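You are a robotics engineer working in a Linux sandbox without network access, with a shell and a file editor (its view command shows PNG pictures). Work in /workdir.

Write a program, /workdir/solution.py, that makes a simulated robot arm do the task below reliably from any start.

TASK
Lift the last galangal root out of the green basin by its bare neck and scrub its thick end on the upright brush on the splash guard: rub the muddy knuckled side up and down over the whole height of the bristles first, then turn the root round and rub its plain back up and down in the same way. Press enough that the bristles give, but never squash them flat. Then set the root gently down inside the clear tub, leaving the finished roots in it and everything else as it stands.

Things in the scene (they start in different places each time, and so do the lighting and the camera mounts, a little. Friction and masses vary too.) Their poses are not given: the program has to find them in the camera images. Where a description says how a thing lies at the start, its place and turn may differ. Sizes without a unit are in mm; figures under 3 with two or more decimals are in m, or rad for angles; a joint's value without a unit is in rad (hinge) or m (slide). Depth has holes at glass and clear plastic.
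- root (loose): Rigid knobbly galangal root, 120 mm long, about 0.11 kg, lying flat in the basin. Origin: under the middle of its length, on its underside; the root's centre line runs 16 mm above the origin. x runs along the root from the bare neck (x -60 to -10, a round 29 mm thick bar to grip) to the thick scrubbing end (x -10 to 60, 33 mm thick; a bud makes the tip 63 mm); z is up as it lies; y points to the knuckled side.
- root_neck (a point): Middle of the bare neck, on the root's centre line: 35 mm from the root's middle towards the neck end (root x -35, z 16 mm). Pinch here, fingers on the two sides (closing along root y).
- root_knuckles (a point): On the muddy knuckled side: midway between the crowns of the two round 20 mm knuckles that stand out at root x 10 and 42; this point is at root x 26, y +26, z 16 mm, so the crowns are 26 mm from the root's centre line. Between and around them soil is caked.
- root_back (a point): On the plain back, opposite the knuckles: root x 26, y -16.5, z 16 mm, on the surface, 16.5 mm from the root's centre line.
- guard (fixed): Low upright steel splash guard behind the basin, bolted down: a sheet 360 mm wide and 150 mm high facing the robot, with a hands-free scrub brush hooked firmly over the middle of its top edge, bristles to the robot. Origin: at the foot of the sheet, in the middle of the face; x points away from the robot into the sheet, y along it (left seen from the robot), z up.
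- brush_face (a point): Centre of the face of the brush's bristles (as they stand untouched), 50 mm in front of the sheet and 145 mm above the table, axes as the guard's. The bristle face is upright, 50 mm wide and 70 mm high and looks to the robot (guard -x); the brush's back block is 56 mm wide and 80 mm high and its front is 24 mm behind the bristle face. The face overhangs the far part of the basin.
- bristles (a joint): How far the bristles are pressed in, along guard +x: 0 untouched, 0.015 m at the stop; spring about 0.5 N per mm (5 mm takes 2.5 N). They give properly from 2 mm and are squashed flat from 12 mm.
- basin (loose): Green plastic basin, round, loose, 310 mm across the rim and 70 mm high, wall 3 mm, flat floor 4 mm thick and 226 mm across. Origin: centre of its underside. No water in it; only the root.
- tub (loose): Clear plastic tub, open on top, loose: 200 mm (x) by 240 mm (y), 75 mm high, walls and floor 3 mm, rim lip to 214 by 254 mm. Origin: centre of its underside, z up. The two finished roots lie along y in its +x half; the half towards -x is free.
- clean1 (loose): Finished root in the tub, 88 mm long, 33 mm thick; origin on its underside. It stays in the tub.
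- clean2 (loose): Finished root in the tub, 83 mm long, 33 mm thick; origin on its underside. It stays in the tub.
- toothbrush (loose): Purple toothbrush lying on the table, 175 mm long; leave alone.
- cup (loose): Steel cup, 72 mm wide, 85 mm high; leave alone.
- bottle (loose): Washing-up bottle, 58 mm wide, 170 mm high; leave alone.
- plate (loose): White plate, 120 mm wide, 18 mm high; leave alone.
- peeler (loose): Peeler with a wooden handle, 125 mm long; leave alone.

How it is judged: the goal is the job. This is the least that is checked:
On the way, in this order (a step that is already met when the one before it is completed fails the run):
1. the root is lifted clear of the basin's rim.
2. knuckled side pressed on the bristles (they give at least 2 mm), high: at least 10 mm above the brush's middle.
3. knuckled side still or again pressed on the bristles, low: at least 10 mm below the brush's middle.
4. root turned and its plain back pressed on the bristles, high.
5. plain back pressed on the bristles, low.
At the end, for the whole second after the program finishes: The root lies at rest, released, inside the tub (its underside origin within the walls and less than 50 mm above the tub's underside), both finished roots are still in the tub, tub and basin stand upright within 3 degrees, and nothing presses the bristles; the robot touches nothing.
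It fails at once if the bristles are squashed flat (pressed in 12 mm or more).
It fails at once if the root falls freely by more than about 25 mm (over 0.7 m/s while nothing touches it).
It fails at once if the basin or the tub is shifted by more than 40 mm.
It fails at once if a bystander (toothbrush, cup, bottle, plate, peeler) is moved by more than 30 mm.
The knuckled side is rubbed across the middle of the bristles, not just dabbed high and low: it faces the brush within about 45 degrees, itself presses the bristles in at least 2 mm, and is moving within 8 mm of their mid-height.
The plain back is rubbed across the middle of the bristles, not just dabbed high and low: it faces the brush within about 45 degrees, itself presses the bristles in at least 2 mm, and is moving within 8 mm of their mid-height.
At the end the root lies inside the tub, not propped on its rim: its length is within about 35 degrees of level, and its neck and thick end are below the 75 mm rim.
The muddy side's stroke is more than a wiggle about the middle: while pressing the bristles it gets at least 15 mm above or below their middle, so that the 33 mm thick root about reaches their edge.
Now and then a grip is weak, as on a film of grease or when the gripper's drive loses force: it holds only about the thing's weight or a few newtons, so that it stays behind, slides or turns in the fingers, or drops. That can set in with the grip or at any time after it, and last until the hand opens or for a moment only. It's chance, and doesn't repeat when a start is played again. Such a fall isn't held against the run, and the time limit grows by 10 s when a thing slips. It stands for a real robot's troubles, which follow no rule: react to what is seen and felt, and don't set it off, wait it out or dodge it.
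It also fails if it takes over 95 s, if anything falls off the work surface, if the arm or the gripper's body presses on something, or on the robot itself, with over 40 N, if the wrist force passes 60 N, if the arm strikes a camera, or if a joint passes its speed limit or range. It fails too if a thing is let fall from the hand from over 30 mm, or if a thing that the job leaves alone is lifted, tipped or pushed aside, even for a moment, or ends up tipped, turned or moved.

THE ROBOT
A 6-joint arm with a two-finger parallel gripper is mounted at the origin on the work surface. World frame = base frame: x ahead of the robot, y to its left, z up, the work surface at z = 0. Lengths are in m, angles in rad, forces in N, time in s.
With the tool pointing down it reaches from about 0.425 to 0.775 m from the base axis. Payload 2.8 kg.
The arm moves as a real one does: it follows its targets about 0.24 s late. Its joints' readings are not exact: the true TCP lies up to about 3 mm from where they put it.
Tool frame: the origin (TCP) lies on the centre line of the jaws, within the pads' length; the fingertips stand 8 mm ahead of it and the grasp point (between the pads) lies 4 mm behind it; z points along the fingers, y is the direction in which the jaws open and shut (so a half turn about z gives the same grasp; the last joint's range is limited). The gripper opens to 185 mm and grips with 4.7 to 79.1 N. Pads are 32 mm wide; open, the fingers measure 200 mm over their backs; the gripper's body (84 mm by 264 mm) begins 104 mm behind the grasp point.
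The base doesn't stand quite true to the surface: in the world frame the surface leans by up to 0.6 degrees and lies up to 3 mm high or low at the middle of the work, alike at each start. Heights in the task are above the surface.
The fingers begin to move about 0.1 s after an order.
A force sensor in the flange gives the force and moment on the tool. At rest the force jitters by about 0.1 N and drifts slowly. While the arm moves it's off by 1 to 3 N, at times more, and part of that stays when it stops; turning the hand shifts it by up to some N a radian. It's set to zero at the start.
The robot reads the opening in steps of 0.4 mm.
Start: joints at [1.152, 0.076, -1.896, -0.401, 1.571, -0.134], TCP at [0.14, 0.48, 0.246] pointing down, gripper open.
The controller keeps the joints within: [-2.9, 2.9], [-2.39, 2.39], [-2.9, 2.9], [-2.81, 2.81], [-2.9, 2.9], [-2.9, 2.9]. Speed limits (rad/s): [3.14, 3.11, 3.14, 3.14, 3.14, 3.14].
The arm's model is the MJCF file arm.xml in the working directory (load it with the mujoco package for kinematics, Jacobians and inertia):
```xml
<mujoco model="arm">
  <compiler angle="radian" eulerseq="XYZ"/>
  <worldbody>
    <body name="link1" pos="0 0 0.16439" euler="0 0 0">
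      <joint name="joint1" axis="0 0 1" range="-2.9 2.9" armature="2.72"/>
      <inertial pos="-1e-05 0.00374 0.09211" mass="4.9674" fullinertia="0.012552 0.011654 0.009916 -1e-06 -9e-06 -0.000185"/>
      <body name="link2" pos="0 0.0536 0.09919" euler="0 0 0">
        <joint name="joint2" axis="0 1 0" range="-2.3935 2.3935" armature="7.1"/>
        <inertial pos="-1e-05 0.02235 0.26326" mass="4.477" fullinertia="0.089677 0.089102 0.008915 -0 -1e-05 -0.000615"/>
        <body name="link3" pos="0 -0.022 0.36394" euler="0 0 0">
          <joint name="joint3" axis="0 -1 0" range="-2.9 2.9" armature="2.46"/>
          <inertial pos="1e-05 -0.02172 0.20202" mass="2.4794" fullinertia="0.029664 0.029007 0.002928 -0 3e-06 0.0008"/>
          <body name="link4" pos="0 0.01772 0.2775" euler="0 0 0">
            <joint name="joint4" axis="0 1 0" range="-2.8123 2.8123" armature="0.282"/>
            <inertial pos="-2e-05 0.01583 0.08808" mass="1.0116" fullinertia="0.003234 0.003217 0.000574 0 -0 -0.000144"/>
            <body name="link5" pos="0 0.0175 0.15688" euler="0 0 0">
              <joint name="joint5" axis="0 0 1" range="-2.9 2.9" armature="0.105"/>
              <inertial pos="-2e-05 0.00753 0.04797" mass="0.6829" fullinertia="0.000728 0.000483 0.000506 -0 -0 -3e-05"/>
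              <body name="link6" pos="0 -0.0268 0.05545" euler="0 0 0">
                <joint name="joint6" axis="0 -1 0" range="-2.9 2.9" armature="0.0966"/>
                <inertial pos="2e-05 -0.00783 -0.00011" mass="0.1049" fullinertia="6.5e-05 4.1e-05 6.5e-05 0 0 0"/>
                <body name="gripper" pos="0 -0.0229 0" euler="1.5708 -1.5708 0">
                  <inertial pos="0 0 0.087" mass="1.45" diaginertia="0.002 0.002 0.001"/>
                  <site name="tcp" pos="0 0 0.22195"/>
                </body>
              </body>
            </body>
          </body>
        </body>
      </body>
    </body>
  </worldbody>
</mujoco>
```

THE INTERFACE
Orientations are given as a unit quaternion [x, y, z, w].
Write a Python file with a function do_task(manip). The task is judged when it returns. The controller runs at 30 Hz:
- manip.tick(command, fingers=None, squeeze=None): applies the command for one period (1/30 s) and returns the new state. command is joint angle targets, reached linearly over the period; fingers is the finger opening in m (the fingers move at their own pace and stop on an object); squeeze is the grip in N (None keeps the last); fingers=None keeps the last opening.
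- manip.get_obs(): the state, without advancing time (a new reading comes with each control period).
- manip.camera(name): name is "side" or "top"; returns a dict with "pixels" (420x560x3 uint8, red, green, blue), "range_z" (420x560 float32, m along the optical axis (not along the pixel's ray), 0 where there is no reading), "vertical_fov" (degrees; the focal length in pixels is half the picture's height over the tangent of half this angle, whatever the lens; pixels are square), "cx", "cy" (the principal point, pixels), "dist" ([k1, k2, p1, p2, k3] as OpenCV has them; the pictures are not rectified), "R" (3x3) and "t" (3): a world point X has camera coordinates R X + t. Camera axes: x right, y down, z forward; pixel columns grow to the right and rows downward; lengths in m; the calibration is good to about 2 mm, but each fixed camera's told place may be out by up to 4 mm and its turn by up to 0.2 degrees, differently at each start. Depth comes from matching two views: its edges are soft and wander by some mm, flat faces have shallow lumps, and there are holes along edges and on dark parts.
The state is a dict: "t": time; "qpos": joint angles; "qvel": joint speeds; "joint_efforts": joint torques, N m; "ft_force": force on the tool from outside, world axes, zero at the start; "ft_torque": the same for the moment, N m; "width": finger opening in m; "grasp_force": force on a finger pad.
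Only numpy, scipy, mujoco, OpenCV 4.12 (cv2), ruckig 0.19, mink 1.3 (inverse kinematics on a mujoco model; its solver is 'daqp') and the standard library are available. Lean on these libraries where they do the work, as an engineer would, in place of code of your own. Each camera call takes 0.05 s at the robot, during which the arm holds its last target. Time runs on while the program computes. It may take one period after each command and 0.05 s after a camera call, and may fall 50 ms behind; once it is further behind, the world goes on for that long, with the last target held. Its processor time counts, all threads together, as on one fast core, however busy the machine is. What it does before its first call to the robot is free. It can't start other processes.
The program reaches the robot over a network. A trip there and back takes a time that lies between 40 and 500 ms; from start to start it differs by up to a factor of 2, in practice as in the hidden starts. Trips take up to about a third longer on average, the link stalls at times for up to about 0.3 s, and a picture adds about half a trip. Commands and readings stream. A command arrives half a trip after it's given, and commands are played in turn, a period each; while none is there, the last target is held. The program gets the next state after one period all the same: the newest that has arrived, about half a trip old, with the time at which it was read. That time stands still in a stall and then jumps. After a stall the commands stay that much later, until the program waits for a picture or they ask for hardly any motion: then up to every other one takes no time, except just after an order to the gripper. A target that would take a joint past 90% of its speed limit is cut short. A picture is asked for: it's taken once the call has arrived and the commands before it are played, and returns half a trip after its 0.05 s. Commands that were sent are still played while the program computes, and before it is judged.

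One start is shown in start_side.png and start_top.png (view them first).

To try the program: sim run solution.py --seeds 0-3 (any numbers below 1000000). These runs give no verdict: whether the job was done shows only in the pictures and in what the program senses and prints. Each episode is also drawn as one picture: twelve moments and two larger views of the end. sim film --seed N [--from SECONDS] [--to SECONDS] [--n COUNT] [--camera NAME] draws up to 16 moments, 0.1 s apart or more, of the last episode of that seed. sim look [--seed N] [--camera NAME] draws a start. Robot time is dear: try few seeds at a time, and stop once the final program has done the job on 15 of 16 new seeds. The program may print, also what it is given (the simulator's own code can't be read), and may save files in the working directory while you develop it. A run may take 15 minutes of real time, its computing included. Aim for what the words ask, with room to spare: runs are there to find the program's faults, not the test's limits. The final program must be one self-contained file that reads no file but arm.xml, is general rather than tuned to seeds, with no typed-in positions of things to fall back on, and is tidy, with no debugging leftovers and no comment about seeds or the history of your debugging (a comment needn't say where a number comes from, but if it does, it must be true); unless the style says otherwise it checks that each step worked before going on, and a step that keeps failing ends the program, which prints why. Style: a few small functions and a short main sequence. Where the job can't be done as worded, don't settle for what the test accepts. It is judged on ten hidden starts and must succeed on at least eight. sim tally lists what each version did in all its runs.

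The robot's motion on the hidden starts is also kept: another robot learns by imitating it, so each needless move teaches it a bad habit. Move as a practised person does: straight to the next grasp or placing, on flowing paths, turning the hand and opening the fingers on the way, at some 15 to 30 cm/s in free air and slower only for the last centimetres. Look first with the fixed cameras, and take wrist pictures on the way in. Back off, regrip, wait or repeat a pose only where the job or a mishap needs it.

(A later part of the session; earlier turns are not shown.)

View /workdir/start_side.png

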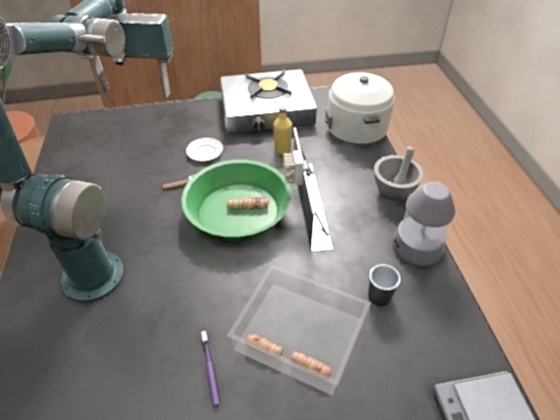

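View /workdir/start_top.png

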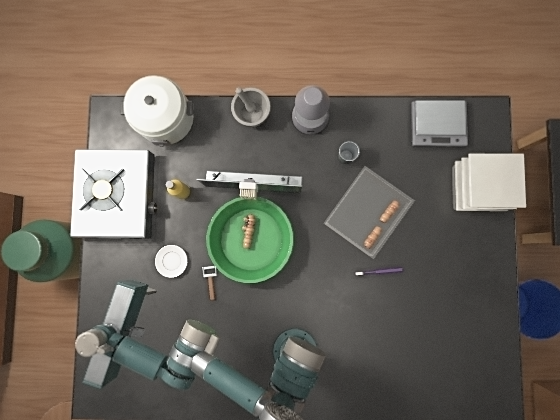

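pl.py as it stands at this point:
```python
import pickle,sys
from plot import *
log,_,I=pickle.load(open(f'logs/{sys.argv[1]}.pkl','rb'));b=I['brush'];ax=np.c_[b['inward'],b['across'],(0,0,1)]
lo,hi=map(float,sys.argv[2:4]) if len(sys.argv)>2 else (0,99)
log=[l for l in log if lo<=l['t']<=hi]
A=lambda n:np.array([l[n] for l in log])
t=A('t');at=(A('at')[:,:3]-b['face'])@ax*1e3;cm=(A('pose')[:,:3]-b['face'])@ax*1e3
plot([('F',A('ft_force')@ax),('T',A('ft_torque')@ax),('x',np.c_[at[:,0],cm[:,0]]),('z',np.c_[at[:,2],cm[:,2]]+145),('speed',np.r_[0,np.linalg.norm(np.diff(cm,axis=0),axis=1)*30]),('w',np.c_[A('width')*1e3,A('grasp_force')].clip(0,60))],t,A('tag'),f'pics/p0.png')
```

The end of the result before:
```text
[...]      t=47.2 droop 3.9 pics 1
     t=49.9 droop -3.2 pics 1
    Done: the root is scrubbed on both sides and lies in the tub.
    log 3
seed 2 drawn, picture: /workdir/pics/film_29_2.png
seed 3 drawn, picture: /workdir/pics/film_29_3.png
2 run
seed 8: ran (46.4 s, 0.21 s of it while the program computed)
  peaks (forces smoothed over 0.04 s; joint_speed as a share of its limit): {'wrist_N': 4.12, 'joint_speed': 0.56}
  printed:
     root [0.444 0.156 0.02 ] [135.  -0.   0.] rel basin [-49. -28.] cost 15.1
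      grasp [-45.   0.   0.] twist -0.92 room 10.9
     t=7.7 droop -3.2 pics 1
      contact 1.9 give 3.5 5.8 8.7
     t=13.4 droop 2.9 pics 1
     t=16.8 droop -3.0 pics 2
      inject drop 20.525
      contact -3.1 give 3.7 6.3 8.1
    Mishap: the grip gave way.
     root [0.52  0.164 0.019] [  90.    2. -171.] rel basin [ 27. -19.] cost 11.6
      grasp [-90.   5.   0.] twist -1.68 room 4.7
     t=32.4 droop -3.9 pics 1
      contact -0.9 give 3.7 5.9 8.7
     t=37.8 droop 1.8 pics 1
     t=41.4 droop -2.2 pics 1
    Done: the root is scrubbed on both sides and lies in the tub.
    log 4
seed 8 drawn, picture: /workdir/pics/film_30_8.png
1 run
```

```bash
cd /workdir; python pl.py 3 3 16; cp pics/p0.png pics/p1.png; python pl.py 2 8 30; sim film --seed 2 --from 9.2 --to 24.2 --n 16
```

View /workdir/pics/p0.png

View /workdir/pics/p1.png

```text
picture: /workdir/pics/part_0_2.png
```

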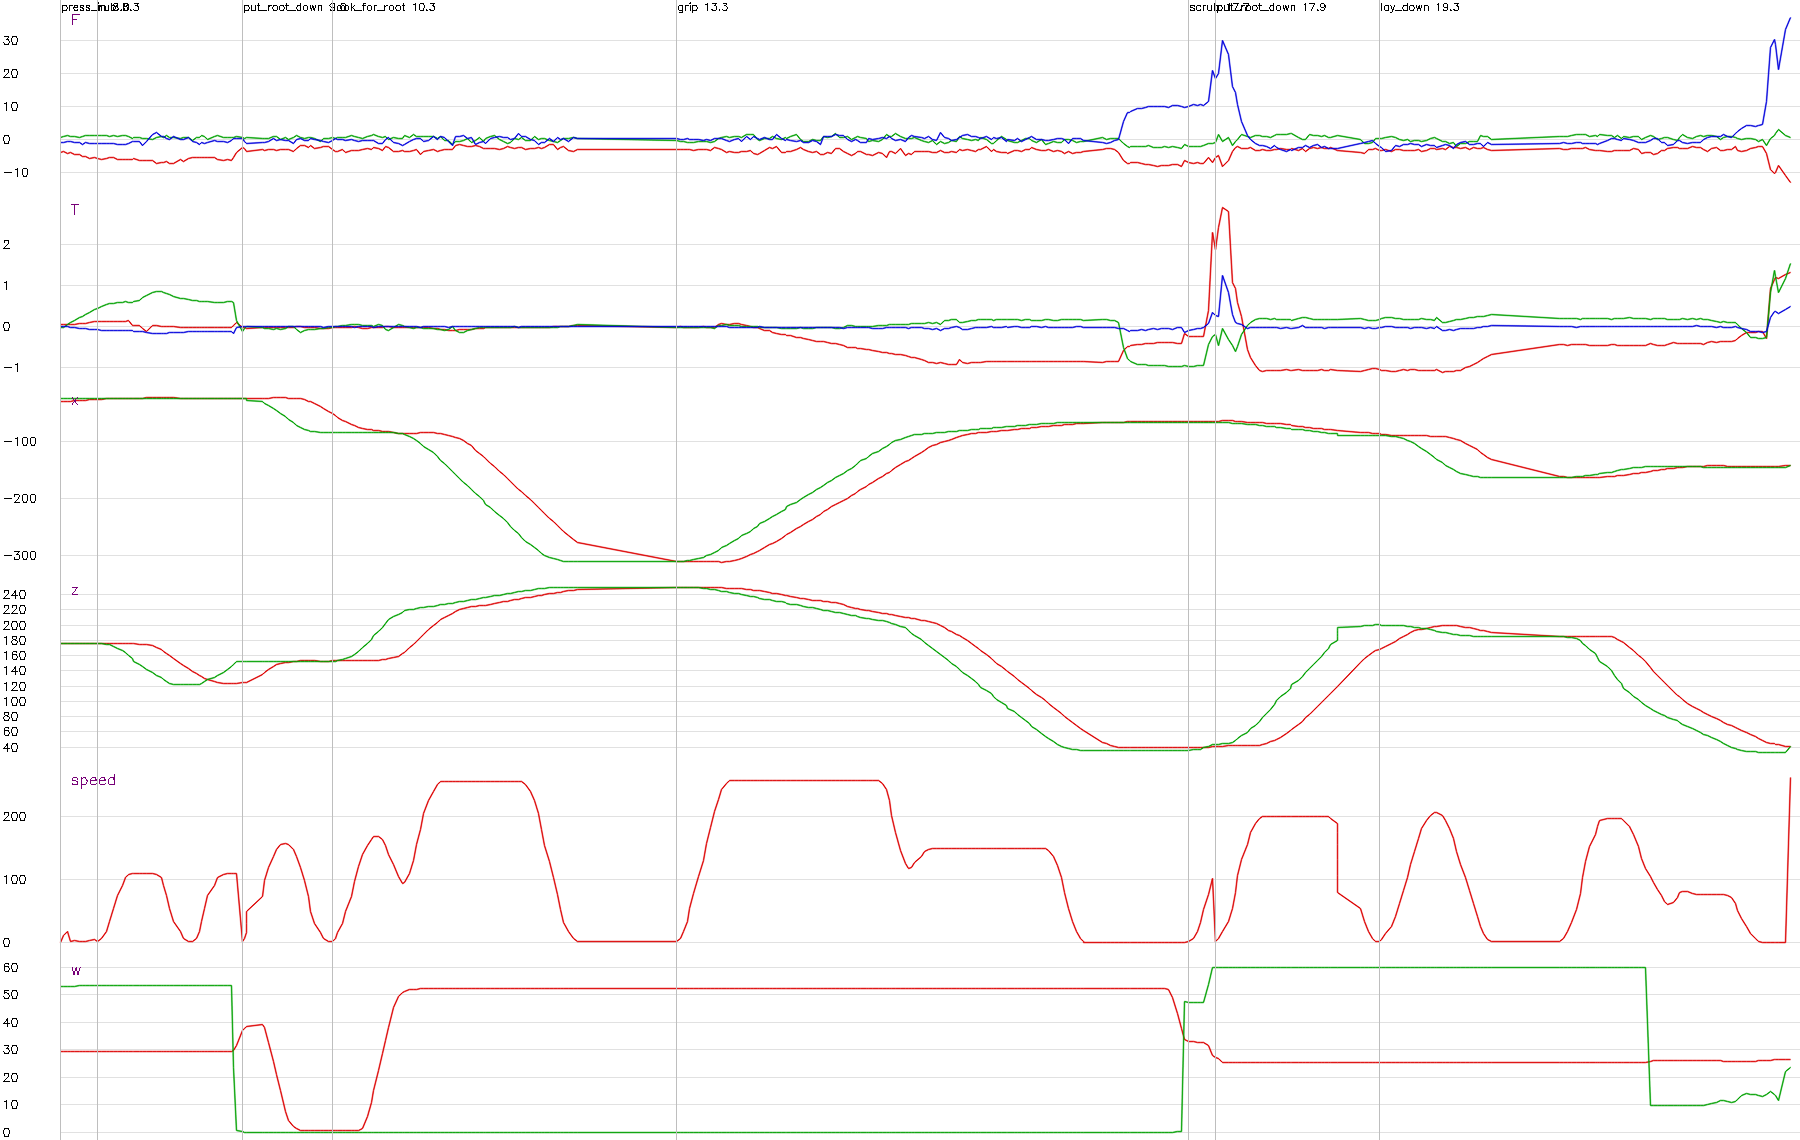

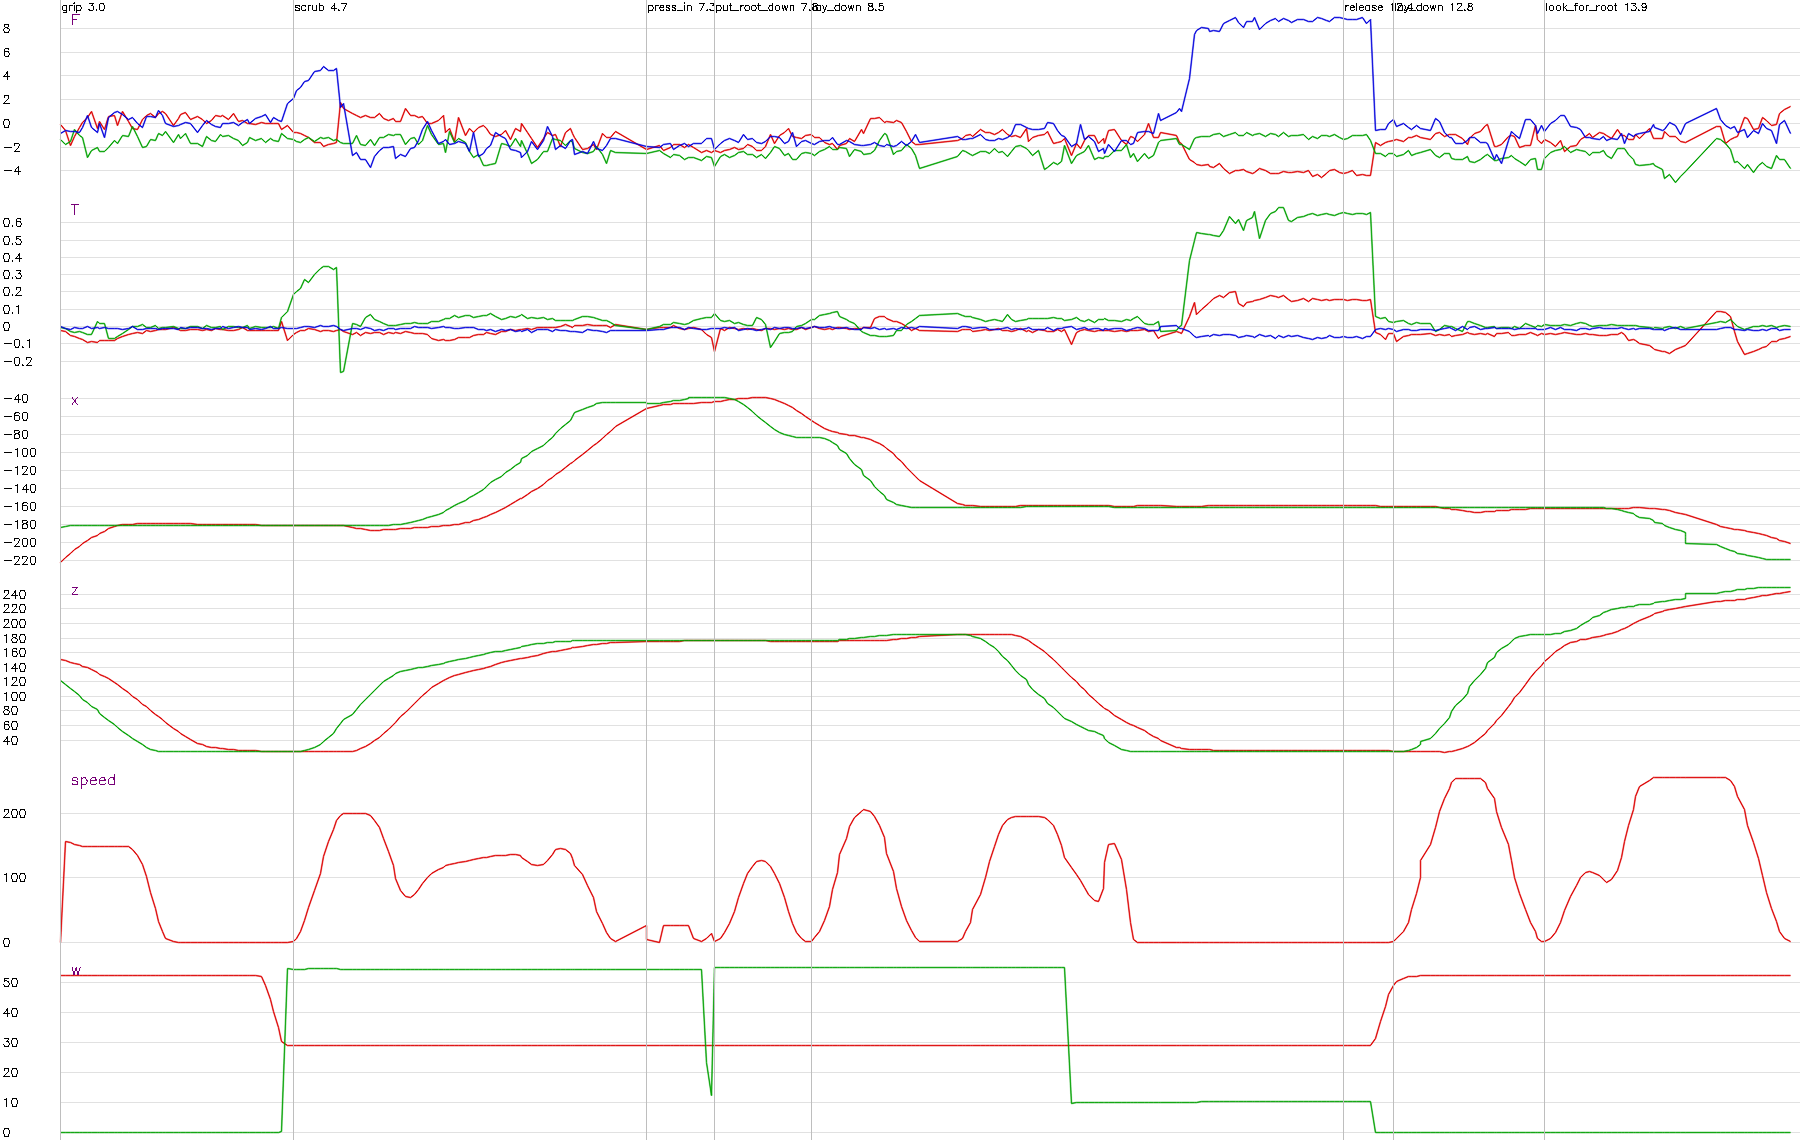

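View /workdir/pics/part_0_2.png

```bash
cd /workdir; cat > sp.py <<'E'
import pickle,sys,cv2,numpy as np
rows=[]
for k,idx in ((2,(3,4)),(3,(7,8)),(4,(6,7))):
    L,P,I=pickle.load(open(f'logs/{k}.pkl','rb'))
    i=[j for j in range(2,len(P)-1) if P[j][0]=='top' and P[j+1][0]=='side' and not any(a<=j<b for a,b,*_ in I['droops'])][-1]
    rows.append(np.hstack([cv2.resize(P[i][1]['pixels'][140:270,200:330,::-1],None,fx=3.5,fy=3.5,interpolation=cv2.INTER_CUBIC),cv2.resize(P[i+1][1]['pixels'][140:270,210:360,::-1],None,fx=3.5,fy=3.5,interpolation=cv2.INTER_CUBIC)]))
cv2.imwrite('pics/r.png',np.vstack(rows))
E
python sp.py
```

View /workdir/pics/r.png

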